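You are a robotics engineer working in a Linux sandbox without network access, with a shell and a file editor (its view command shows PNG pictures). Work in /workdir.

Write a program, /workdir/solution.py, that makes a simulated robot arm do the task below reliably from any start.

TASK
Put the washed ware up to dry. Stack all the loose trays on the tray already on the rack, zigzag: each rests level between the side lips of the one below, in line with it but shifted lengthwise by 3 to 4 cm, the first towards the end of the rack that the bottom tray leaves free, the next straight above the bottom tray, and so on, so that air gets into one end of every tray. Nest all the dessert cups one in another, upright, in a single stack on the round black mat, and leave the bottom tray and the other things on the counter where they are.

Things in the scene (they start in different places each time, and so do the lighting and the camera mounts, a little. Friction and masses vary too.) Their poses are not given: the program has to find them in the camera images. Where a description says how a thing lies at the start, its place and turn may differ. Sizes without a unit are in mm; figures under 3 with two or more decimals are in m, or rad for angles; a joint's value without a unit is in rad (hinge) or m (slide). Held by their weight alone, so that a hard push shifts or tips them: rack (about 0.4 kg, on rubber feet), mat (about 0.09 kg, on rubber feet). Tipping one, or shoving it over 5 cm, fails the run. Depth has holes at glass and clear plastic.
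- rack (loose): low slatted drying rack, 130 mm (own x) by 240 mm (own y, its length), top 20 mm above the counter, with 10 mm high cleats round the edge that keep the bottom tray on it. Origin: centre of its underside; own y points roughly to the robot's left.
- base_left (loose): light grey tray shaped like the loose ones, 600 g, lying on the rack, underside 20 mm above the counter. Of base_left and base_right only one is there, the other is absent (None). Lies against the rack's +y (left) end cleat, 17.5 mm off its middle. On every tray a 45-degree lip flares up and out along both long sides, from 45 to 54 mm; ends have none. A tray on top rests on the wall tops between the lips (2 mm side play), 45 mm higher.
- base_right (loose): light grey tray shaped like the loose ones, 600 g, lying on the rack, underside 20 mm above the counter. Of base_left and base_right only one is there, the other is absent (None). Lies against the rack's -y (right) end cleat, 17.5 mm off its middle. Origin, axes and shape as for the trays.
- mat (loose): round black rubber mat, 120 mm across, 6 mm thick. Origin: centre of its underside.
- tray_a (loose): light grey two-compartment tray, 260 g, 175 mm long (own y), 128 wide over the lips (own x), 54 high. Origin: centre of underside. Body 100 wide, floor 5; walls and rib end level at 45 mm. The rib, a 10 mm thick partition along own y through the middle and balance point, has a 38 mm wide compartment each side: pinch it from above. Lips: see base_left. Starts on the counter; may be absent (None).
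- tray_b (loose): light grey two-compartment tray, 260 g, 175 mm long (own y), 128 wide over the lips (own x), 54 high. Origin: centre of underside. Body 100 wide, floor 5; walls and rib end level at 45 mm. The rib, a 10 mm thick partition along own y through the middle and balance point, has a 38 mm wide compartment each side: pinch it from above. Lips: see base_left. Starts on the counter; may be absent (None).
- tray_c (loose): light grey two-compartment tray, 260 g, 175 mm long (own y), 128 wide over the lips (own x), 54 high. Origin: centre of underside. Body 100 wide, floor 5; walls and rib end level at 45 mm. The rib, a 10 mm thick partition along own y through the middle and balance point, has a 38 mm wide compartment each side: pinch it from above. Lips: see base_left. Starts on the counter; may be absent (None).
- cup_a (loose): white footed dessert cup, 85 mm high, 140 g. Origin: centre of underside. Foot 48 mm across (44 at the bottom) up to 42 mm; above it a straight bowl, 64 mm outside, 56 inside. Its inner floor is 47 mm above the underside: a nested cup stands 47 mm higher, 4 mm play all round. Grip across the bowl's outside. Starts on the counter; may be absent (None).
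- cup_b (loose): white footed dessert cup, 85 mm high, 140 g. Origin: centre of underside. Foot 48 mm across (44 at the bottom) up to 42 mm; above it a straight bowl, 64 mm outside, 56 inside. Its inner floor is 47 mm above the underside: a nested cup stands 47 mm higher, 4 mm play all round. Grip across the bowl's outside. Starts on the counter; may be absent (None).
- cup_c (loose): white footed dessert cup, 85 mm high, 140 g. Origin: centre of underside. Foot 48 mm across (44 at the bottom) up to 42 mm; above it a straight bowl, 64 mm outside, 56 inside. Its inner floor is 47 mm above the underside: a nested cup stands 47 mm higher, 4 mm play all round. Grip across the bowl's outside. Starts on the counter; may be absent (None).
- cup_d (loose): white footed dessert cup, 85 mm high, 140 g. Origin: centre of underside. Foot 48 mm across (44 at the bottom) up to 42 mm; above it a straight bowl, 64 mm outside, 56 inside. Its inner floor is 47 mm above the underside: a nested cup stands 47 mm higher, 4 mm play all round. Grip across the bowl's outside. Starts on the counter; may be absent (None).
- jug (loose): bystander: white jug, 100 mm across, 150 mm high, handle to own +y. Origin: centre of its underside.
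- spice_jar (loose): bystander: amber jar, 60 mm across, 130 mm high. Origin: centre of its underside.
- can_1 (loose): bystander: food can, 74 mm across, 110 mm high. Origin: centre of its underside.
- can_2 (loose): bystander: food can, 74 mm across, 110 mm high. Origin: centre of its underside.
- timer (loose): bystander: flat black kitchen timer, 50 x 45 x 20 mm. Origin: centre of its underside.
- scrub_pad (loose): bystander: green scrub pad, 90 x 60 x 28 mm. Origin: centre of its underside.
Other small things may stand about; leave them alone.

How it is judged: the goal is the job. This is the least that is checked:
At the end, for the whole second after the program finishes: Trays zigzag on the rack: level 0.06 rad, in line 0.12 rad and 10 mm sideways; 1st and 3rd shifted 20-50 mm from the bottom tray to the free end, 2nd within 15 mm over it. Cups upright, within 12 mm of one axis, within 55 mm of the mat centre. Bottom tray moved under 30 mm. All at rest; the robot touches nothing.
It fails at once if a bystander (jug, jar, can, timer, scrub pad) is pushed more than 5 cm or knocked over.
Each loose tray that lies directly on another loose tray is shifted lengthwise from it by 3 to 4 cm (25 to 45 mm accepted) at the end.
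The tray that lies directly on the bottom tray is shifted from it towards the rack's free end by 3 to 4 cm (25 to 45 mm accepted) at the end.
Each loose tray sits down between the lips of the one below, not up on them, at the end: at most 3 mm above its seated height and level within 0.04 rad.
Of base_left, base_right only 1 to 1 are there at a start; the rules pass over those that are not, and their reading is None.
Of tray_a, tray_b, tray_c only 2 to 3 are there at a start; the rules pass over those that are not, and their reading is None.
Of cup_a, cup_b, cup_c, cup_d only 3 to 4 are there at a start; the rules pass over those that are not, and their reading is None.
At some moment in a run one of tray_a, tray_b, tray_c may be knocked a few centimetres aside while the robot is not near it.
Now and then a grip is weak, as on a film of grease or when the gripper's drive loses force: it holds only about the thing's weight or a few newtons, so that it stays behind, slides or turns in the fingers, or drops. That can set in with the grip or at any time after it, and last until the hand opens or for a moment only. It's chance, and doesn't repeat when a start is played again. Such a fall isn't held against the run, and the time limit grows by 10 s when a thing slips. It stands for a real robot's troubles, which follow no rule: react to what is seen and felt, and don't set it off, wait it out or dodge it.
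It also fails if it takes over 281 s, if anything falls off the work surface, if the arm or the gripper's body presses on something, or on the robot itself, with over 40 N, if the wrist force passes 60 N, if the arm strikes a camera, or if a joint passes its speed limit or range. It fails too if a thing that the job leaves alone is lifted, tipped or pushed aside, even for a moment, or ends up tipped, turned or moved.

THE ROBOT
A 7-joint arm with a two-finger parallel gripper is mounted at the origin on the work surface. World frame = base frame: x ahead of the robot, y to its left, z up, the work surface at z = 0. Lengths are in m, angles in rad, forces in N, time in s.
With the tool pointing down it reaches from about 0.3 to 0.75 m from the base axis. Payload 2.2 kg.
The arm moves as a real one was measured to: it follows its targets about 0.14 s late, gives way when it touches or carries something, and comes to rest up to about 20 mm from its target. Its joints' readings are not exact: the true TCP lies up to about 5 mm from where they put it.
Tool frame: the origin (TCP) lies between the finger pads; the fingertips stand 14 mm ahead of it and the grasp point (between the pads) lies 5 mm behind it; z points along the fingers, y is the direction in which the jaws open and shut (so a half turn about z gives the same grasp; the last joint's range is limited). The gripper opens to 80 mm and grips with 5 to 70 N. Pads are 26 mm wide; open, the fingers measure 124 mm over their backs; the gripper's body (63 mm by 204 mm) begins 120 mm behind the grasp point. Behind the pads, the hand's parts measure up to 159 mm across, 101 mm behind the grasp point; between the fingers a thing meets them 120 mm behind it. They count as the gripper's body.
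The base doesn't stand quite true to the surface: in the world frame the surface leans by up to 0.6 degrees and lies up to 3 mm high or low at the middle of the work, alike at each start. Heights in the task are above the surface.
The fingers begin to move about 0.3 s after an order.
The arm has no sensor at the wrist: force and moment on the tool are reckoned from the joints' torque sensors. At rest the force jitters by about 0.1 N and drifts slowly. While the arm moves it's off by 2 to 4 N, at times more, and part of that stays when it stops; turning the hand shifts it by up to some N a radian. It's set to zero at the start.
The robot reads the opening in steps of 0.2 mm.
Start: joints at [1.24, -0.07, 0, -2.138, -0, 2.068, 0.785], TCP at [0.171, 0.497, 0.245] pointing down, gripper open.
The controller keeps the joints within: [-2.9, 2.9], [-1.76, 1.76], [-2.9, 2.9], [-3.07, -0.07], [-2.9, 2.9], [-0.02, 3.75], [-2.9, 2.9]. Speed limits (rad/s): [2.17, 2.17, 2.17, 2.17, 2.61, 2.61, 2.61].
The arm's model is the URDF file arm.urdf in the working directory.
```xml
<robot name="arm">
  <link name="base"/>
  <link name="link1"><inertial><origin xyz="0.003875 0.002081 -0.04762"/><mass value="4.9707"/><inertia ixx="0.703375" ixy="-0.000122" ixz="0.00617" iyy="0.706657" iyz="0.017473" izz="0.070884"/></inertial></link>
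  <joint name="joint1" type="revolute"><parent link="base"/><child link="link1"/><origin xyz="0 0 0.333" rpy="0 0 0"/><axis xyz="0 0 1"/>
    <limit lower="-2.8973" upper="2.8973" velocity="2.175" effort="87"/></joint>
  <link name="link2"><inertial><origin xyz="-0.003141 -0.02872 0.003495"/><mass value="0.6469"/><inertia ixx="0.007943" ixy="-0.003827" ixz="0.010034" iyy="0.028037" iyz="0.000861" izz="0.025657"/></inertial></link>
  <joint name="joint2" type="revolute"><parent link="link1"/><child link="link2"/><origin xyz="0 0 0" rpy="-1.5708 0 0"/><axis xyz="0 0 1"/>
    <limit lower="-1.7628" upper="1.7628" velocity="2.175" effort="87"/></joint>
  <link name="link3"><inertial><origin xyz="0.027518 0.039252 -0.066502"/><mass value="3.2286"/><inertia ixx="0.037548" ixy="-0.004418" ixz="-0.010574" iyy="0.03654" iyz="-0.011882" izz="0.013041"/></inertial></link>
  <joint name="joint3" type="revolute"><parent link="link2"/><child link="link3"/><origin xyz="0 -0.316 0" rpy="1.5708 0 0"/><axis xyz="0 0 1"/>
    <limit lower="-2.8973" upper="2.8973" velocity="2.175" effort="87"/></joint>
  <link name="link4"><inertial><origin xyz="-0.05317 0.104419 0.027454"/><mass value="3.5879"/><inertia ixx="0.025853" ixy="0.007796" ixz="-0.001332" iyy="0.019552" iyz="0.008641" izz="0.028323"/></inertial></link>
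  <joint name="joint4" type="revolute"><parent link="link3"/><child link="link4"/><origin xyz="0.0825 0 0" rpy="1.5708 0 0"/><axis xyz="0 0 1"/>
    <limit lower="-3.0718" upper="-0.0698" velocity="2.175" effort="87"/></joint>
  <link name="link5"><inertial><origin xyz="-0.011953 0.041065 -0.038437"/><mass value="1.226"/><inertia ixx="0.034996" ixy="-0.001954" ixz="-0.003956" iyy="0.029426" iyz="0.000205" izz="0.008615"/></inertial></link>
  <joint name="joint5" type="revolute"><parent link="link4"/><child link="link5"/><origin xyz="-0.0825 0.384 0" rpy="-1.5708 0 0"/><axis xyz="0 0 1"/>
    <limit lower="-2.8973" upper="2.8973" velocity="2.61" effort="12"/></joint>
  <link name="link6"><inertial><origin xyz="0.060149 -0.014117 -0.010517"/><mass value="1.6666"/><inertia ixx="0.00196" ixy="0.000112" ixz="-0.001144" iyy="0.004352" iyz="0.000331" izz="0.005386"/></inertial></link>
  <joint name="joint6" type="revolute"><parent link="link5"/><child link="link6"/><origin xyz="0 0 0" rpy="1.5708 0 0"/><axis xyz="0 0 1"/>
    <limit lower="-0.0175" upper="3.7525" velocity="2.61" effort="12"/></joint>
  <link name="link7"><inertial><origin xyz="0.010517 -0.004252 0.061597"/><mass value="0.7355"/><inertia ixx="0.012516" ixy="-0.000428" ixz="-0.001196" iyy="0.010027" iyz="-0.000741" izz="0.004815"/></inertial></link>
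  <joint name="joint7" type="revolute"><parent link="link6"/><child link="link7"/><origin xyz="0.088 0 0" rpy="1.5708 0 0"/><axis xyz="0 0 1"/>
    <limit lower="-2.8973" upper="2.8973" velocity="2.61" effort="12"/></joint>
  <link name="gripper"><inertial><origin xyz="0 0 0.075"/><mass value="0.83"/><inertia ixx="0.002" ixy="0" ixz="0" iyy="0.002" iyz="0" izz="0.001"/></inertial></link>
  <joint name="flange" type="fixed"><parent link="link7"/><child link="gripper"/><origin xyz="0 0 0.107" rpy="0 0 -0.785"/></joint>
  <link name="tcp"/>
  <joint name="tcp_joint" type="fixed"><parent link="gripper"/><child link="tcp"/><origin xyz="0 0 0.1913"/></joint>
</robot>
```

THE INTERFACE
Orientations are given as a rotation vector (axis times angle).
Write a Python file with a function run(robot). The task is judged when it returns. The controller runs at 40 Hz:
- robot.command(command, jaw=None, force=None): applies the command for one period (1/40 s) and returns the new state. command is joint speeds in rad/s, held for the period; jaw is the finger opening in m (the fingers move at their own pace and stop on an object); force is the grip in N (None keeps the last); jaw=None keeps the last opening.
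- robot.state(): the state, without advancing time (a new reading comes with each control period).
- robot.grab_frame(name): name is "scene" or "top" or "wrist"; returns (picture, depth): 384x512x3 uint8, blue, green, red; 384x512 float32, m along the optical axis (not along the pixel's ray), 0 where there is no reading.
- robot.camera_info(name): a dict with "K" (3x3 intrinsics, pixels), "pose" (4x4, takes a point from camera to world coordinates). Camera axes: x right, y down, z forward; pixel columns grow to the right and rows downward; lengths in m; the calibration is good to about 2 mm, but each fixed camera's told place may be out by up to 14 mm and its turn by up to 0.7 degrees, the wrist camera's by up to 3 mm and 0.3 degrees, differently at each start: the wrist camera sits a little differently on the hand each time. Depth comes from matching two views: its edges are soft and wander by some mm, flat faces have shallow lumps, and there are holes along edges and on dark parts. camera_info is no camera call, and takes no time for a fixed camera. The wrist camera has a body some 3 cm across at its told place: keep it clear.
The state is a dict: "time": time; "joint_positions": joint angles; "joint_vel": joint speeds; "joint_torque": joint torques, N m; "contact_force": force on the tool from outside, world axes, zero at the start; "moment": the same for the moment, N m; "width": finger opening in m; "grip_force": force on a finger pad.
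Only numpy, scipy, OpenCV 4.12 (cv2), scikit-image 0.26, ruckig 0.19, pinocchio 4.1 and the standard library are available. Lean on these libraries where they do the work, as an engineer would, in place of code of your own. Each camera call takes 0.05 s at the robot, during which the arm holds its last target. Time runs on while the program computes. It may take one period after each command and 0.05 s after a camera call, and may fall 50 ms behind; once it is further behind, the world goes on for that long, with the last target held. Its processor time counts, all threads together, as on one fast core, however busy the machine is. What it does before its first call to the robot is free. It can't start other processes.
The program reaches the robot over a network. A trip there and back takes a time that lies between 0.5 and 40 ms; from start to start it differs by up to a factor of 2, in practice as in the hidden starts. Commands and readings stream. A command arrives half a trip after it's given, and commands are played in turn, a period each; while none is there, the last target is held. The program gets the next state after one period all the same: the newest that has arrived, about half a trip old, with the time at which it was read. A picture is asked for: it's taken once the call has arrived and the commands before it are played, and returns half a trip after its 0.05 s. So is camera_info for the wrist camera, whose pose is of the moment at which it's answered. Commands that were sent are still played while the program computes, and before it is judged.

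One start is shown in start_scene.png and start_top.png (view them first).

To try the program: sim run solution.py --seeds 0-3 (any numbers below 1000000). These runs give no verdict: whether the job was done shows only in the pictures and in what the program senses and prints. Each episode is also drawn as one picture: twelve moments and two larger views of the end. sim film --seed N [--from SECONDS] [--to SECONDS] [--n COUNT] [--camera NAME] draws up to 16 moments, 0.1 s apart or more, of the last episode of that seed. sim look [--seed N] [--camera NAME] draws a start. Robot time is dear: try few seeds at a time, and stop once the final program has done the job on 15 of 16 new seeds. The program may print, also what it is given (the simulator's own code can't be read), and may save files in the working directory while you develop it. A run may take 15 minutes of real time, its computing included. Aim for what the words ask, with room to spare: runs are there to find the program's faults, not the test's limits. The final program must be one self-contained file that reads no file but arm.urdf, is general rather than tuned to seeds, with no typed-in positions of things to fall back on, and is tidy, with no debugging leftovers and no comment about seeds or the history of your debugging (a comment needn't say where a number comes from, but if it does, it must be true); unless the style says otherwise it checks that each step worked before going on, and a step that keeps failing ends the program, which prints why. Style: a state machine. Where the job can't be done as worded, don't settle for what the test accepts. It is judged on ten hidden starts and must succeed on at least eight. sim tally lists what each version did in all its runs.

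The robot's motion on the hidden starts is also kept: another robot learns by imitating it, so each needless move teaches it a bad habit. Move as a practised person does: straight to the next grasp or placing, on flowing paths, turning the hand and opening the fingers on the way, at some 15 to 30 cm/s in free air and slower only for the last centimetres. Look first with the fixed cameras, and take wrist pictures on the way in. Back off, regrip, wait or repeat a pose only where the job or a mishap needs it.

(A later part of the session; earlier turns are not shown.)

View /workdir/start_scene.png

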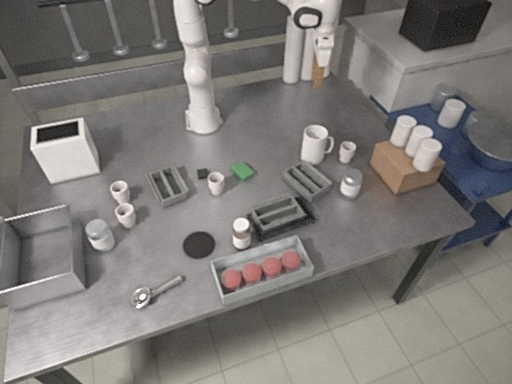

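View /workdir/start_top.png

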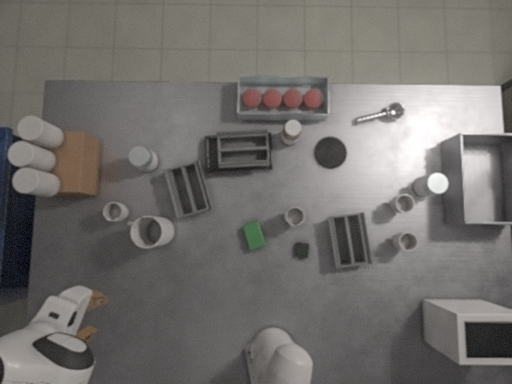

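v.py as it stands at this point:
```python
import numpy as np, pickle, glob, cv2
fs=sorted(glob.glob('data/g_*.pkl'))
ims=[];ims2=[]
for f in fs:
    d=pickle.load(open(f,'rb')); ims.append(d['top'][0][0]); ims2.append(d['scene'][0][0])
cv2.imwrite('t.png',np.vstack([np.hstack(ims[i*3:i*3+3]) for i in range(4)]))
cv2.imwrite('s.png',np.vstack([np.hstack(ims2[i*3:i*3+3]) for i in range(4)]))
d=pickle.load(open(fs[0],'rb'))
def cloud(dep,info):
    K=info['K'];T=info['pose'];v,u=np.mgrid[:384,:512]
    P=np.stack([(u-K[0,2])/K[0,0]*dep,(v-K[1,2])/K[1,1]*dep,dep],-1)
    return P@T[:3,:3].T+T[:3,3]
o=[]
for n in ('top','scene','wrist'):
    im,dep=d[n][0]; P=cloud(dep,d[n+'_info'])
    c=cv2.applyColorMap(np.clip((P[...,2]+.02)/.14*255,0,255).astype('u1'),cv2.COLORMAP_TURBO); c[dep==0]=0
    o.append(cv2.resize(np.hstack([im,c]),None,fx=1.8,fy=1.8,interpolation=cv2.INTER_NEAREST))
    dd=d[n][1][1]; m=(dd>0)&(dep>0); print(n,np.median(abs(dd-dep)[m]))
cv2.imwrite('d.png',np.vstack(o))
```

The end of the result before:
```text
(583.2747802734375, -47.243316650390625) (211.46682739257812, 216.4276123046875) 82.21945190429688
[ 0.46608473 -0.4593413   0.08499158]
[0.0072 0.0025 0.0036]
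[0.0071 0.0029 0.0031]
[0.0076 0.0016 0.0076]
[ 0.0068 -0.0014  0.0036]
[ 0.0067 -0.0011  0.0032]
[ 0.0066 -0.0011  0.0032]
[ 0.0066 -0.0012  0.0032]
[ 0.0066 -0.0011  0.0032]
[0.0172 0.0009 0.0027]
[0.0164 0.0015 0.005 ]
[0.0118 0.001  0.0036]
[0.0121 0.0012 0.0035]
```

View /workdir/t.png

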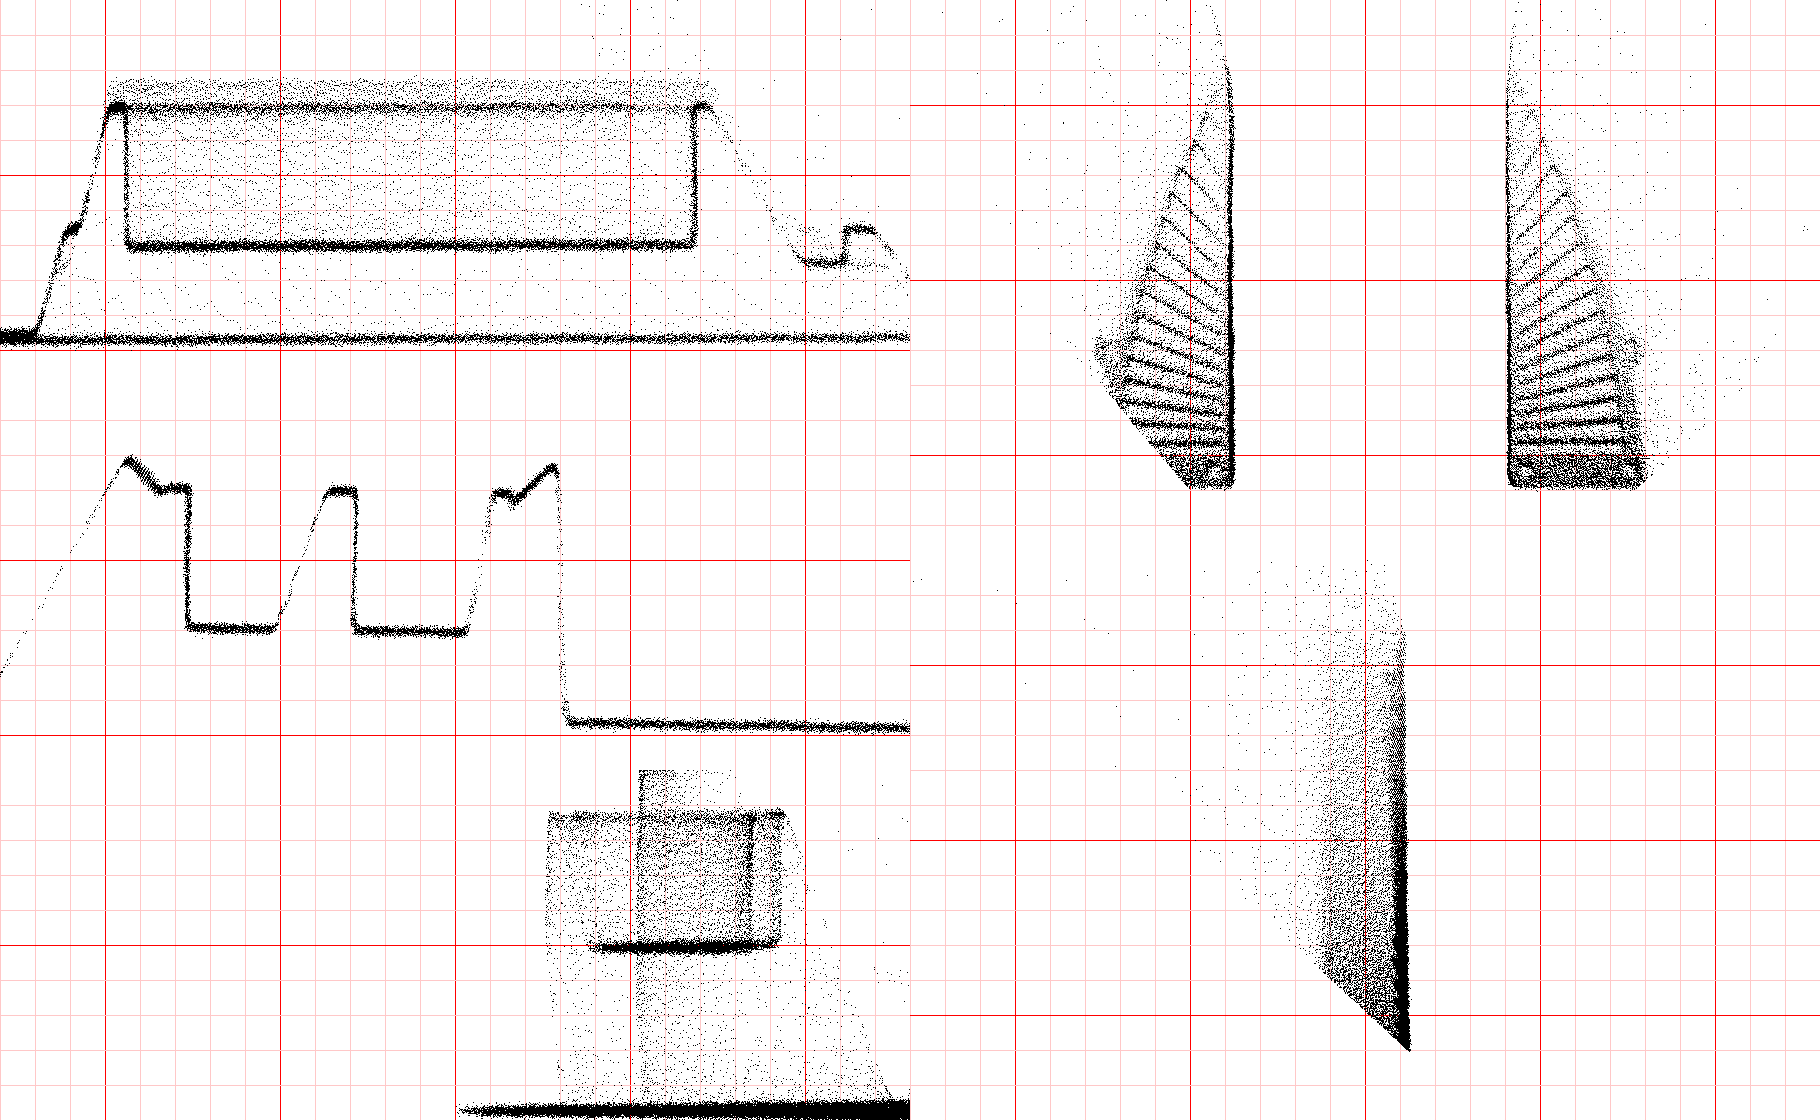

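```bash
cd /workdir; cat > p1.py <<'E'
"""Stack the trays zigzag on the rack and nest the dessert cups on the mat.

The top camera maps the counter, the wrist camera fixes each thing on the way in, and a state
machine (class Job) picks, places and checks one thing after another. Units: m, rad, N, s.
"""
from dataclasses import dataclass

import cv2
import numpy as np
import pinocchio as pin
from scipy.spatial import ConvexHull, cKDTree
from scipy.spatial.transform import Rotation

cv2.setNumThreads(1)

RACK_TOP = 0.020
MAT_TOP = 0.006
MAT_RADIUS = 0.060
ZIGZAG = 0.035
UP = np.array([0.0, 0.0, 1.0])


# ---------------------------------------------------------------- geometry

def frame(position=(0, 0, 0), rotation=np.eye(3)):
    pose = np.eye(4)
    pose[:3, :3], pose[:3, 3] = rotation, position
    return pose


def turn(axis, angle):
    return pin.exp3(angle * np.eye(3)["xyz".index(axis)])


def apply(pose, points):
    return points @ pose[:3, :3].T + pose[:3, 3]


def inverse(pose):
    return frame(-pose[:3, :3].T @ pose[:3, 3], pose[:3, :3].T)


def wrap(angle, period=2 * np.pi):
    return (angle + period / 2) % period - period / 2


def heading(vector):
    return np.arctan2(vector[1], vector[0])


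def angle_between(a, b):
    return np.arccos(np.clip(a @ b, -1, 1))


def align(a, b):
    """The smallest rotation that takes unit vector a to unit vector b."""
    return pin.Quaternion.FromTwoVectors(np.array(a, float), np.array(b, float)).matrix()


def span(low, high, step):
    """Centres of equal cells, about `step` long, between low and high."""
    count = max(1, round(abs(high - low) / step))
    return low + (np.arange(count) + 0.5) * (high - low) / count


def lattice(xs, ys, zs):
    return np.stack(np.meshgrid(xs, ys, zs), -1).reshape(-1, 3)


# ---------------------------------------------------------------- shapes

SAMPLE = 0.002      # spacing of the points on a shape's surface
CELL = 0.004        # side of a height map's cell


@dataclass(eq=False)
class Shape:
    name: str
    points: np.ndarray      # on the surface, in the thing's own frame
    normals: np.ndarray
    stencils: dict          # yaw -> plan view: +1 where the thing is high, -1 where it is low
    high: float             # the height that parts high from low in the plan view
    height: float
    pitch: float            # rise from one to the next in a stack
    grip_height: float      # of the TCP above the underside
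    grip_width: float
    opening: float
    grip_force: float

    def __post_init__(self):
        coarse = np.unique(np.round(self.points / SAMPLE), axis=0) * SAMPLE
        self.hull = coarse[ConvexHull(coarse).vertices]
        self.shell = self.points[np.unique(np.floor(self.points / 0.02), axis=0, return_index=True)[1]]
        self.bounds = self.points.min(0), self.points.max(0)


def outline_samples(outline):
    """Points and outward normals along a clockwise polyline."""
    for a, b in zip(outline[:-1], outline[1:]):
        length = np.linalg.norm(b - a)
        normal = np.array([a[1] - b[1], b[0] - a[0]]) / length
        for s in span(0, length, SAMPLE):
            yield a + (b - a) * s / length, normal


def stencil(value_at, reach, yaw):
    ticks = np.arange(-round(reach / CELL), round(reach / CELL) + 1) * CELL
    x, y = np.meshgrid(ticks, ticks, indexing="ij")
    c, s = np.cos(yaw), np.sin(yaw)
    fine = (-CELL / 4, CELL / 4)
    plan = sum(value_at(abs(c * (x + i) + s * (y + j)), abs(c * (y + j) - s * (x + i)))
               for i in fine for j in fine)
    high, low = np.maximum(plan, 0), np.maximum(-plan, 0)
    return (high / high.sum() - low / low.sum()).astype(np.float32) / 2


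def make_tray():
    half, inner = 0.0875, 0.0805
    section = np.array([(0, 45), (5, 45), (5, 5), (43, 5), (43, 45), (52, 45), (61, 54), (64, 52),
                        (50, 39), (50, 0), (0, 0)]) / 1000
    faces = []
    for (x, z), (nx, nz) in outline_samples(section):
        length = inner if 0.004 < x < 0.044 and 0.004 < z < 0.045 else half
        faces.append((lattice([x], span(0, length, SAMPLE), [z]), (nx, 0, nz)))
    across = span(0.005, 0.043, SAMPLE)
    faces += [(lattice(across, span(inner, half, SAMPLE), [0.045]), (0, 0, 1)),
              (lattice(across, [inner], span(0.005, 0.045, SAMPLE)), (0, -1, 0)),
              (lattice(span(0, 0.05, SAMPLE), [half], span(0, 0.045, SAMPLE)), (0, 1, 0))]
    points = np.vstack([p for p, _ in faces])
    normals = np.vstack([np.tile(n, (len(p), 1)) for p, n in faces])
    mirrors = [(1, 1, 1), (-1, 1, 1), (1, -1, 1), (-1, -1, 1)]

    def plan(x, y):
        body = (x < 0.063) & (y < half)
        hollow = (x > 0.005) & (x < 0.043) & (y < inner)
        return np.where(body & ~hollow, 1.0, np.where((x < 0.078) & (y < half + 0.016), -1.0, 0.0))

    stencils = {yaw: stencil(plan, 0.128, yaw) for yaw in np.radians(np.arange(0, 180, 4))}
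    return Shape("tray", np.vstack([points * m for m in mirrors]), np.vstack([normals * m for m in mirrors]),
                 stencils, high=0.028, height=0.054, pitch=0.045, grip_height=0.027, grip_width=0.010,
                 opening=0.027, grip_force=40.0)


def make_cup():
    section = np.array([(0, 47), (28, 47), (28, 85), (32, 85), (32, 42), (24, 42), (24, 6), (22, 0),
                        (0, 0)]) / 1000
    points, normals = [], []
    for (r, z), (nr, nz) in outline_samples(section):
        for a in span(0, 2 * np.pi, SAMPLE / r):
            points.append((r * np.cos(a), r * np.sin(a), z))
            normals.append((nr * np.cos(a), nr * np.sin(a), nz))

    def plan(x, y):
        r = np.hypot(x, y)
        return np.where(r < 0.032, 1.0, np.where((r > 0.035) & (r < 0.048), -1.0, 0.0))

    return Shape("cup", np.array(points), np.array(normals), {0.0: stencil(plan, 0.048, 0.0)},
                 high=0.028, height=0.085, pitch=0.047, grip_height=0.062, grip_width=0.064,
                 opening=0.080, grip_force=30.0)


TRAY, CUP = make_tray(), make_cup()


@dataclass(eq=False)
class Thing:
    shape: Shape
    pose: np.ndarray
    tries: int = 0

    @property
    def position(self):
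        return self.pose[:3, 3]


# ---------------------------------------------------------------- seeing

class View:
    """A depth picture as world points with normals, thinned by `stride`."""

    def __init__(self, depth, intrinsics, pose, stride):
        self.intrinsics, self.pose = intrinsics, pose
        self.depth = depth = cv2.medianBlur(depth, 3)
        rows, columns = depth.shape
        v, u = np.mgrid[2:rows - 2:stride, 2:columns - 2:stride].reshape(2, -1)
        z = depth[v, u]
        left, right, above, below = depth[v, u - 1], depth[v, u + 1], depth[v - 1, u], depth[v + 1, u]
        valid = np.minimum.reduce([z, left, right, above, below]) > 0
        focal = intrinsics[0, 0]
        rays = np.stack([(u - intrinsics[0, 2]) / focal, (v - intrinsics[1, 2]) / focal, np.ones(len(u))], 1)
        du, dv = (right - left) * focal / 2, (below - above) * focal / 2
        normals = np.stack([du, dv, -z - du * rays[:, 0] - dv * rays[:, 1]], 1)[valid]
        normals /= np.linalg.norm(normals, axis=1, keepdims=True)
        rays = rays[valid]
        self.pixels = np.stack([u, v], 1)[valid]
        self.points = apply(pose, rays * z[valid, None])
        self.normals = normals @ pose[:3, :3].T
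        # Depth is smeared along the line of sight at edges; such points lie on no surface.
        self.solid = -(normals * rays).sum(1) > 0.1 * np.linalg.norm(rays, axis=1)

    def keep(self, mask):
        self.pixels, self.points = self.pixels[mask], self.points[mask]
        self.normals, self.solid = self.normals[mask], self.solid[mask]

    def shift(self, motion):
        self.pose, self.points = motion @ self.pose, apply(motion, self.points)
        self.normals = self.normals @ motion[:3, :3].T

    def project(self, points):
        """Pixel coordinates and depths of world points."""
        local = apply(inverse(self.pose), points)
        return (local @ self.intrinsics.T)[:, :2] / local[:, 2:], local[:, 2]


def within(shape, pose, points, margin):
    local = apply(inverse(pose), points)
    return ((local > shape.bounds[0] - margin) & (local < shape.bounds[1] + margin)).all(1)


def height_grid(points, corner, size):
    """Highest point in each cell, NaN where none falls; `corner` is the centre of cell (0, 0)."""
    cells = np.round((points[:, :2] - corner) / CELL).astype(int)
    inside = ((cells >= 0) & (cells < size)).all(1)
    grid = np.full(size[0] * size[1], -np.inf)
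    np.maximum.at(grid, cells[inside] @ (size[1], 1), points[inside, 2])
    grid = grid.reshape(size).astype(np.float32)
    grid = np.where(np.isinf(grid), cv2.morphologyEx(grid, cv2.MORPH_CLOSE, np.ones((2, 2))), grid)
    return np.where(np.isinf(grid), np.nan, grid)


def plan_scores(shape, heights, yaws):
    """How well (at most 1) the shape, standing at height 0, fits at each cell, and at which yaw."""
    evidence = np.clip((heights - shape.high) / 0.012, -1, 1)
    evidence = np.where(heights < shape.height + 0.014, evidence, 0).astype(np.float32)
    scores = np.stack([cv2.matchTemplate(evidence, shape.stencils[yaw], cv2.TM_CCORR) for yaw in yaws])
    border = len(shape.stencils[yaws[0]]) // 2
    return np.pad(scores.max(0), border), np.pad(np.array(yaws)[scores.argmax(0)], border)


@dataclass
class Fit:
    pose: np.ndarray
    support: float      # share of the surface expected in view that was found
    count: int          # depth points on the surface

    @property
    def good(self):
        return self.support > 0.7 and self.count > 60


def fit(shape, view, guess, give=(0.02, 0.02, 0.02, 0.2, 0.2, 0.2), reach=0.010, tight=0.0025, mask=True):
    """Refine a pose by robust point-to-surface ICP.

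    `give` is how far the guess may be out along and about the thing's own axes; points count
    up to `reach` from the surface at first and up to `tight` in the end.
    """
    chosen = np.flatnonzero(view.solid & mask & within(shape, guess, view.points, reach))
    if len(chosen) < 30:
        return Fit(guess, 0.0, 0)
    chosen = chosen[::1 + len(chosen) // 1200]
    eye = apply(inverse(guess), view.pose[:3, 3])
    sight = eye - shape.points
    facing = (sight * shape.normals).sum(1) > -0.03 * np.linalg.norm(sight, axis=1)
    surface, normals = shape.points[facing], shape.normals[facing]
    tree = cKDTree(surface, balanced_tree=False, compact_nodes=False)
    stiffness = np.diag((3 * tight / np.array(give)) ** 2)
    pose, moved = guess, np.zeros(6)
    for limit in np.r_[np.geomspace(reach, tight, 6), tight, tight]:
        local = apply(inverse(pose), view.points[chosen])
        distance, index = tree.query(local, distance_upper_bound=limit + SAMPLE)
        near = np.isfinite(distance)
        local, index = local[near], index[near]
        normal, offset = normals[index], local - surface[index]
        agree = (view.normals[chosen[near]] @ pose[:3, :3] * normal).sum(1) > 0.3
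        off_plane = (offset * normal).sum(1)
        sideways = offset - off_plane[:, None] * normal
        beyond = np.linalg.norm(sideways, axis=1) + 1e-9
        past_edge = np.maximum(beyond - 0.75 * SAMPLE, 0)
        weight = agree * np.maximum(1 - (off_plane ** 2 + past_edge ** 2) / limit ** 2, 0) ** 2
        matrix, vector = stiffness.copy(), -stiffness @ moved
        for direction, error, w in ((normal, off_plane, weight),
                                    (sideways / beyond[:, None], past_edge, weight * (past_edge > 0))):
            jacobian = np.hstack([direction, np.cross(local, direction)])
            matrix += jacobian.T @ (jacobian * w[:, None])
            vector += jacobian.T @ (error * w)
        step = np.linalg.solve(matrix, vector)
        moved += step
        pose = pose @ frame(step[:3], pin.exp3(step[3:]))
    return Fit(pose, support(shape, view, pose, 2 * tight), int((weight > 0).sum()))


def support(shape, view, pose, tolerance):
    """Of the shape's surface that nothing hides, the share at which the camera finds a surface."""
    points, normals = apply(pose, shape.points[::7]), shape.normals[::7] @ pose[:3, :3].T
    sight = view.pose[:3, 3] - points
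    facing = (sight * normals).sum(1) > 0.5 * np.linalg.norm(sight, axis=1)
    pixels, expected = view.project(points[facing])
    u, v = np.round(pixels).astype(int).T
    inside = (u >= 0) & (v >= 0) & (u < view.depth.shape[1]) & (v < view.depth.shape[0])
    gap = view.depth[v[inside], u[inside]] - expected[inside]
    return float((abs(gap) < tolerance).sum() / max((gap > -tolerance).sum(), 10))


def locate(shape, view, guess, radius, swing, give):
    """Find a thing that stands level near `guess`, within `radius` and a turn of `swing`."""
    yaw = heading(guess[:3, 0])
    yaws = [y for y in shape.stencils if shape is CUP or abs(wrap(y - yaw, np.pi)) <= swing]
    cells = round(radius / CELL) + len(shape.stencils[yaws[0]]) // 2
    corner = guess[:2, 3] - cells * CELL
    heights = height_grid(view.points[view.solid], corner, (2 * cells + 1,) * 2) - guess[2, 3]
    scores, best_yaws = plan_scores(shape, heights, yaws)
    best = np.unravel_index(scores.argmax(), scores.shape)
    spin = wrap(best_yaws[best] - yaw, np.pi) if shape is TRAY else 0.0
    start = frame((*(corner + np.array(best) * CELL), guess[2, 3]), turn("z", spin) @ guess[:3, :3])
    return fit(shape, view, start, give)


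# ---------------------------------------------------------------- the counter, from above

MAP_CORNER = np.array([-0.12, -0.88])
MAP_SIZE = (280, 440)
MAP_XY = MAP_CORNER + CELL * np.stack(np.indices(MAP_SIZE), -1)
REACHABLE = (np.linalg.norm(MAP_XY, axis=-1) < 0.80) & (MAP_XY[..., 0] > 0.1)


def disc(radius):
    return cv2.getStructuringElement(cv2.MORPH_ELLIPSE, (2 * round(radius / CELL) + 1,) * 2)


def level(view):
    """Turn a fixed camera's view about the camera, and lift it, so that the counter is at z = 0."""
    points = view.points[::5]
    points = points[(abs(points[:, 0] - 0.45) < 0.35) & (abs(points[:, 1]) < 0.65)]
    basis = np.c_[points[:, :2] - view.pose[:2, 3], np.ones(len(points))]
    plane = np.array([0, 0, np.median(points[:, 2])])
    for tolerance in (0.025, 0.012, 0.006, 0.005):
        flat = abs(basis @ plane - points[:, 2]) < tolerance
        plane = np.linalg.lstsq(basis[flat], points[flat, 2], rcond=None)[0]
    rotation, eye = align((-plane[0], -plane[1], 1), UP), view.pose[:3, 3]
    view.shift(frame(eye - rotation @ eye - plane[2] * UP, rotation))


def peaks(scores, threshold, spacing):
    scores = np.where(REACHABLE, scores, 0)
    while scores.max() > threshold:
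        best = np.unravel_index(scores.argmax(), MAP_SIZE)
        yield best
        scores[np.linalg.norm(MAP_XY - MAP_XY[best], axis=-1) < spacing] = 0


def find_trays(view, heights):
    """All level trays on the counter or on the rack."""
    trays = []
    scores, yaws = plan_scores(TRAY, heights - RACK_TOP / 2, list(TRAY.stencils))
    for cell in peaks(scores, 0.3, 0.11):
        guess = frame((*MAP_XY[cell], RACK_TOP / 2), turn("z", yaws[cell]))
        found = fit(TRAY, view, guess, (0.003, 0.003, 0.03, 0.002, 0.002, 0.03), reach=0.018, tight=0.006)
        print("  tray", round(scores[cell], 2), np.round(found.pose[:3, 3], 3), round(found.support, 2), np.round(apply(inverse(guess), found.pose[:3, 3]), 4))
        if found.support > 0.5:
            trays.append(Thing(TRAY, found.pose))
    return trays


def find_cups(view, heights):
    """All upright cups on the counter."""
    cups = []
    scores, _ = plan_scores(CUP, heights, [0.0])
    for cell in peaks(scores, 0.45, 0.06):
        radius = np.linalg.norm(MAP_XY - MAP_XY[cell], axis=-1)
        rim = np.nanpercentile(heights[radius < 0.036], 90)
        middle = np.nanmedian(heights[radius < 0.014])
        print("  cup", round(scores[cell], 2), MAP_XY[cell], rim, middle)
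        if 0.066 < rim < 0.098 and 0.036 < middle < rim - 0.012:
            cups.append(Thing(CUP, frame((*MAP_XY[cell], 0))))
    return cups


def brightness_map(view, picture):
    """The picture laid out on the counter, as a share of the counter's brightness round about."""
    pixels, _ = view.project(np.c_[MAP_XY.reshape(-1, 2), np.full(MAP_XY.size // 2, MAT_TOP)])
    grey = cv2.remap(cv2.cvtColor(picture, cv2.COLOR_BGR2GRAY), pixels.reshape(*MAP_SIZE, 2).astype(np.float32),
                     None, cv2.INTER_LINEAR, borderMode=cv2.BORDER_REPLICATE)
    return grey / np.maximum(cv2.medianBlur(grey, 75), 1)


def find_mat(brightness, heights):
    """The centre of the flat, evenly dark disc, or None."""
    def mean(image, kernel):
        return cv2.filter2D(image.astype(np.float32), -1, kernel / np.float32(kernel.sum()))

    inner, outer = disc(MAT_RADIUS), disc(MAT_RADIUS + 0.012)
    ring = outer - np.pad(inner, (len(outer) - len(inner)) // 2)
    shade = np.minimum(brightness, 1)
    scores = mean(shade, ring) - mean(shade, inner) - mean(heights > 0.016, inner)
    print("  mat", [(np.round(scores[c], 2), MAP_XY[c]) for c in peaks(scores, 0.1, 0.1)])
    return next((np.r_[MAP_XY[cell], MAT_TOP] for cell in peaks(scores, 0.15, 0.1)), None)


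def face_free_end(base, brightness, heights):
    """The bottom tray's pose with its y axis towards the end at which the dark, raised rack shows."""
    local = apply(inverse(base), np.dstack([MAP_XY, np.zeros(MAP_SIZE)]))

    def rack_showing(end):
        patch = (abs(local[..., 0]) < 0.055) & (abs(end * local[..., 1] - 0.122) < 0.012)
        raised = (heights[patch] > 0.012) & (heights[patch] < 0.04)
        return raised.mean() + (brightness[patch] < 0.7).mean()

    print("  ends", rack_showing(1), rack_showing(-1))
    return base if rack_showing(1) > rack_showing(-1) else base @ frame(rotation=turn("z", np.pi))
E
cat > a4.py <<'E'
from p1 import *
import pickle,glob,time
ims=[]
for f in sorted(glob.glob('data/g_*.pkl')):
    d=pickle.load(open(f,'rb')); t=time.process_time()
    D=np.stack([x[1] for x in d['top']]); dep=(D.sum(0)/np.maximum((D>0).sum(0),1)).astype('f4')
    v=View(dep,d['top_info']['K'],d['top_info']['pose'],1); level(v)
    H=height_grid(v.points,MAP_CORNER,MAP_SIZE); print(f)
    tr=find_trays(v,H); cu=find_cups(v,H); B=brightness_map(v,d['top'][0][0]); m=find_mat(B,H)
    b=max(tr,key=lambda t:t.position[2]); bp=face_free_end(b.pose,B,H); print(' time',time.process_time()-t)
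    im=cv2.applyColorMap(np.clip(np.nan_to_num(H)/.13*255,0,255).astype('u1'),cv2.COLORMAP_TURBO); im[np.isnan(H)]=0
    px=lambda p:tuple(int(a) for a in np.round((p[:2]-MAP_CORNER)/CELL)[::-1])
    for t in tr+cu: cv2.circle(im,px(t.position),2,(255,255,255),-1)
    cv2.circle(im,px(m),15,(255,255,255)); cv2.line(im,px(bp[:3,3]),px(apply(bp,np.array([0,.15,0]))),(255,255,255))
    ims.append(cv2.resize(im[::-1,::-1][:220],None,fx=1.4,fy=1.4))
cv2.imwrite('t.png',np.vstack([np.hstack(ims[i*3:i*3+3]) for i in range(4)]))
E
OMP_NUM_THREADS=1 python3 a4.py
```

View /workdir/t.png

```text
data/g_1799217309357.pkl
  tray 0.73 [ 0.616 -0.071  0.02 ] 0.82 [ 0.0005 -0.0005  0.0105]
  tray 0.55 [ 0.555  0.303 -0.   ] 0.83 [ 0.0005  0.0011 -0.01  ]
  tray 0.53 [ 0.381 -0.196 -0.001] 0.89 [-0.0007 -0.0004 -0.011 ]
  tray 0.51 [ 0.404  0.156 -0.   ] 0.83 [-0.0005 -0.0001 -0.0102]
  cup 0.71 [0.432 0.516] 0.069564015 0.045804806
  cup 0.7 [ 0.42 -0.5 ] 0.07178697 0.048544794
  cup 0.66 [ 0.5   -0.408] 0.070394754 0.045609277
  mat [(np.float32(0.6), array([ 0.616, -0.352])), (np.float32(0.23), array([0.164, 0.672]))]
  ends 0.018072289156626505 2.0
 time 1.2232729080000002
data/g_1799217310733.pkl
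  tray 0.75 [0.587 0.032 0.021] 0.82 [-0.0009 -0.0001  0.0107]
  tray 0.58 [ 0.404  0.295 -0.   ] 0.86 [-0.0007 -0.0004 -0.01  ]
  tray 0.53 [0.615 0.268 0.   ] 0.84 [-0.0011 -0.0001 -0.0095]
  cup 0.87 [0.444 0.136] 0.054779705 0.04587867
  cup 0.71 [0.42  0.484] 0.07116914 0.046599913
  cup 0.67 [ 0.444 -0.324] 0.06995468 0.048078567
  cup 0.65 [ 0.54  -0.436] 0.07230914 0.04763744
  mat [(np.float32(0.64), array([ 0.492, -0.204])), (np.float32(0.12), array([0.144, 0.656]))]
  ends 1.9880239520958085 0.0
 time 0.643308421
data/g_1799217346158.pkl
  tray 0.74 [0.598 0.06  0.021] 0.8 [-0.0016  0.0002  0.0106]
  tray 0.54 [ 0.576 -0.176  0.   ] 0.83 [-0.0001  0.0002 -0.0096]
  tray 0.5 [0.587 0.351 0.   ] 0.81 [-0.0001  0.0013 -0.01  ]
  cup 0.93 [ 0.452 -0.08 ] 0.058506936 0.04779249
  cup 0.73 [ 0.46  -0.492] 0.07131667 0.047785237
  cup 0.72 [0.364 0.4  ] 0.06673572 0.04555043
  mat [(np.float32(0.53), array([0.344, 0.276])), (np.float32(0.16), array([ 0.38, -0.14]))]
  ends 1.9880239520958085 0.041916167664670656
 time 0.5664967709999997
data/g_1799217347984.pkl
  tray 0.76 [ 0.524 -0.04   0.021] 0.84 [ 0.0004 -0.0001  0.0112]
  tray 0.58 [ 0.408 -0.211  0.001] 0.81 [ 0.0008  0.0006 -0.0088]
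  tray 0.54 [ 0.48   0.255 -0.   ] 0.85 [-0.001   0.0004 -0.0103]
  tray 0.54 [ 0.663 -0.215  0.001] 0.8 [ 0.0017  0.0005 -0.0094]
  cup 0.73 [ 0.532 -0.36 ] 0.067485616 0.047518417
  cup 0.71 [ 0.34  -0.452] 0.07196273 0.0466069
  cup 0.65 [0.448 0.504] 0.070760496 0.04592953
  mat [(np.float32(0.61), array([0.64 , 0.196]))]
  ends 0.14634146341463417 2.0
 time 0.7355546200000003
data/g_1799217348126.pkl
  tray 0.74 [0.618 0.036 0.02 ] 0.81 [0.0017 0.0003 0.0102]
  tray 0.56 [ 0.635  0.259 -0.001] 0.83 [ 0.001   0.0008 -0.0107]
  tray 0.53 [ 0.655 -0.271  0.   ] 0.81 [-0.0011  0.0008 -0.0099]
  tray 0.52 [ 0.431 -0.236  0.   ] 0.82 [-0.0006  0.0005 -0.0099]
  tray 0.33 [0.627 0.148 0.   ] 0.66 [ 0.0006  0.     -0.01  ]
  tray 0.31 [ 0.544 -0.276 -0.005] 0.76 [ 0.0003  0.0001 -0.0147]
  cup 0.94 [ 0.428 -0.004] 0.054915335 0.045746803
  cup 0.74 [ 0.452 -0.416] 0.06972738 0.04734546
  cup 0.73 [0.488 0.416] 0.06771085 0.046626814
  cup 0.72 [ 0.568 -0.42 ] 0.0700921 0.046361648
  mat [(np.float32(0.57), array([0.464, 0.256])), (np.float32(0.22), array([0.16 , 0.652]))]
  ends 2.0 0.9575757575757576
 time 0.882540111
data/g_1799217348353.pkl
  tray 0.71 [ 0.642 -0.008  0.02 ] 0.81 [ 0.002  -0.0001  0.0103]
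  tray 0.61 [ 0.676 -0.196  0.   ] 0.85 [ 0.0001  0.0002 -0.0097]
  tray 0.58 [ 0.392 -0.24   0.   ] 0.84 [-0.0002 -0.0003 -0.0099]
  tray 0.54 [0.36  0.244 0.   ] 0.85 [ 0.0004 -0.0004 -0.0099]
  tray 0.38 [ 0.757 -0.016  0.011] 0.26 [-0.0005 -0.      0.0014]
  tray 0.33 [ 0.536  0.016 -0.005] 0.71 [ 0.0003 -0.     -0.0149]
  cup 0.9 [ 0.456 -0.016] 0.05843449 0.04800982
  cup 0.69 [ 0.376 -0.372] 0.06896411 0.04651097
  cup 0.68 [0.38  0.444] 0.07156901 0.046617188
  cup 0.68 [ 0.576 -0.424] 0.07102307 0.04839269
  mat [(np.float32(0.63), array([0.596, 0.24 ])), (np.float32(0.17), array([ 0.42 , -0.104]))]
  ends 0.6402439024390244 1.993939393939394
 time 0.7513709229999996
data/g_1799217363342.pkl
  tray 0.68 [0.699 0.112 0.02 ] 0.82 [0.0006 0.0002 0.0101]
  tray 0.58 [ 0.392 -0.176  0.   ] 0.84 [-0.      0.0001 -0.0096]
  tray 0.54 [ 0.663 -0.232  0.001] 0.81 [-0.0005  0.0009 -0.0089]
  tray 0.34 [0.752 0.012 0.018] 0.31 [-0.0001  0.0001  0.0083]
  cup 0.94 [0.436 0.004] 0.05762989 0.046734773
  cup 0.75 [ 0.336 -0.392] 0.07110324 0.04712142
  cup 0.69 [ 0.484 -0.352] 0.07005317 0.047825478
  cup 0.67 [0.496 0.444] 0.07141666 0.047055356
  mat [(np.float32(0.5), array([0.54 , 0.156]))]
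  ends 2.0 0.0
 time 0.6365114029999992
data/g_1799217365290.pkl
  tray 0.69 [ 0.62  -0.06   0.021] 0.82 [-0.0003  0.0004  0.011 ]
  tray 0.56 [ 0.627  0.171 -0.   ] 0.85 [ 0.0001  0.0007 -0.0101]
  tray 0.52 [ 0.347 -0.375  0.   ] 0.83 [-0.0005  0.0006 -0.0098]
  cup 0.92 [0.48  0.044] 0.05543743 0.04723559
  cup 0.75 [ 0.492 -0.312] 0.0674763 0.04721383
  cup 0.73 [ 0.46 -0.54] 0.073288925 0.048913237
  cup 0.68 [0.532 0.468] 0.06997543 0.047419466
  mat [(np.float32(0.59), array([ 0.612, -0.356])), (np.float32(0.12), array([ 0.352, -0.092]))]
  ends 0.1566265060240964 2.0
 time 0.5392799840000002
data/g_1799217366278.pkl
  tray 0.76 [0.516 0.068 0.02 ] 0.84 [0.0002 0.0004 0.0104]
  tray 0.62 [0.324 0.367 0.001] 0.85 [-0.0001  0.0008 -0.0092]
  tray 0.57 [0.567 0.323 0.001] 0.8 [-0.0019 -0.0002 -0.0091]
  tray 0.31 [ 0.22   0.404 -0.004] 0.66 [-0.0002  0.     -0.0144]
  cup 0.79 [ 0.352 -0.308] 0.068820834 0.046778575
  cup 0.72 [ 0.516 -0.368] 0.0703207 0.047768228
  cup 0.7 [0.5   0.468] 0.071232684 0.0468039
  mat [(np.float32(0.52), array([ 0.584, -0.26 ])), (np.float32(0.11), array([ 0.344, -0.12 ]))]
  ends 0.054878048780487805 1.9938271604938271
 time 0.9006364559999991
data/g_1799217368532.pkl
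  tray 0.7 [ 0.69 -0.08  0.02] 0.8 [-0.0018  0.0001  0.0097]
  tray 0.6 [ 0.404 -0.267  0.001] 0.86 [ 0.0006 -0.0003 -0.009 ]
  tray 0.55 [0.419 0.335 0.   ] 0.82 [-0.0011 -0.0008 -0.01  ]
  tray 0.51 [0.56 0.16 0.  ] 0.82 [-0.0002  0.     -0.0096]
  cup 0.91 [ 0.448 -0.072] 0.059340414 0.047247987
  cup 0.72 [ 0.568 -0.424] 0.07010786 0.047399104
  cup 0.69 [0.472 0.508] 0.071254276 0.048329633
  mat [(np.float32(0.56), array([ 0.56 , -0.272])), (np.float32(0.22), array([0.16 , 0.672])), (np.float32(0.12), array([ 0.352, -0.084]))]
  ends 0.0 2.0
 time 0.9436189100000014
data/g_1799217375450.pkl
  tray 0.75 [0.54  0.048 0.021] 0.82 [0.0004 0.0001 0.011 ]
  tray 0.61 [0.483 0.363 0.001] 0.84 [-0.0006  0.0012 -0.0091]
  tray 0.54 [ 0.34  -0.272  0.   ] 0.86 [ 0.0002 -0.0004 -0.0098]
  cup 0.87 [ 0.524 -0.124] 0.061522316 0.046066478
  cup 0.73 [ 0.572 -0.388] 0.071444385 0.048343852
  cup 0.72 [0.364 0.44 ] 0.06990123 0.048540216
  mat [(np.float32(0.57), array([ 0.652, -0.28 ])), (np.float32(0.11), array([0.156, 0.644]))]
  ends 0.03614457831325301 1.9878787878787878
 time 0.8552269310000007
data/g_1799217376918.pkl
  tray 0.76 [0.616 0.02  0.02 ] 0.84 [ 0.0004 -0.0001  0.0101]
  tray 0.56 [0.636 0.264 0.   ] 0.83 [-0.0005 -0.     -0.0098]
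  tray 0.55 [ 0.487 -0.363  0.   ] 0.84 [-0.0005  0.0012 -0.0095]
  tray 0.52 [ 0.407  0.179 -0.   ] 0.84 [ 0.0001  0.0011 -0.0103]
  tray 0.3 [ 0.732  0.04  -0.005] 0.71 [ 0.0002  0.0002 -0.0149]
  cup 0.85 [ 0.436 -0.104] 0.060063314 0.046361193
  cup 0.72 [ 0.456 -0.544] 0.07269343 0.047414653
  cup 0.64 [0.476 0.5  ] 0.06946628 0.046856817
  cup 0.48 [0.716 0.264] 0.046722278 0.04663737
  mat [(np.float32(0.54), array([ 0.632, -0.288])), (np.float32(0.11), array([ 0.32, -0.12])), (np.float32(0.1), array([ 0.22 , -0.568]))]
  ends 2.0 0.0
 time 0.9792021480000006
/workdir/p1.py:233: RuntimeWarning: overflow encountered in divide
  evidence = np.clip((heights - shape.high) / 0.012, -1, 1)
/workdir/a4.py:11: RuntimeWarning: overflow encountered in divide
  im=cv2.applyColorMap(np.clip(np.nan_to_num(H)/.13*255,0,255).astype('u1'),cv2.COLORMAP_TURBO); im[np.isnan(H)]=0
```

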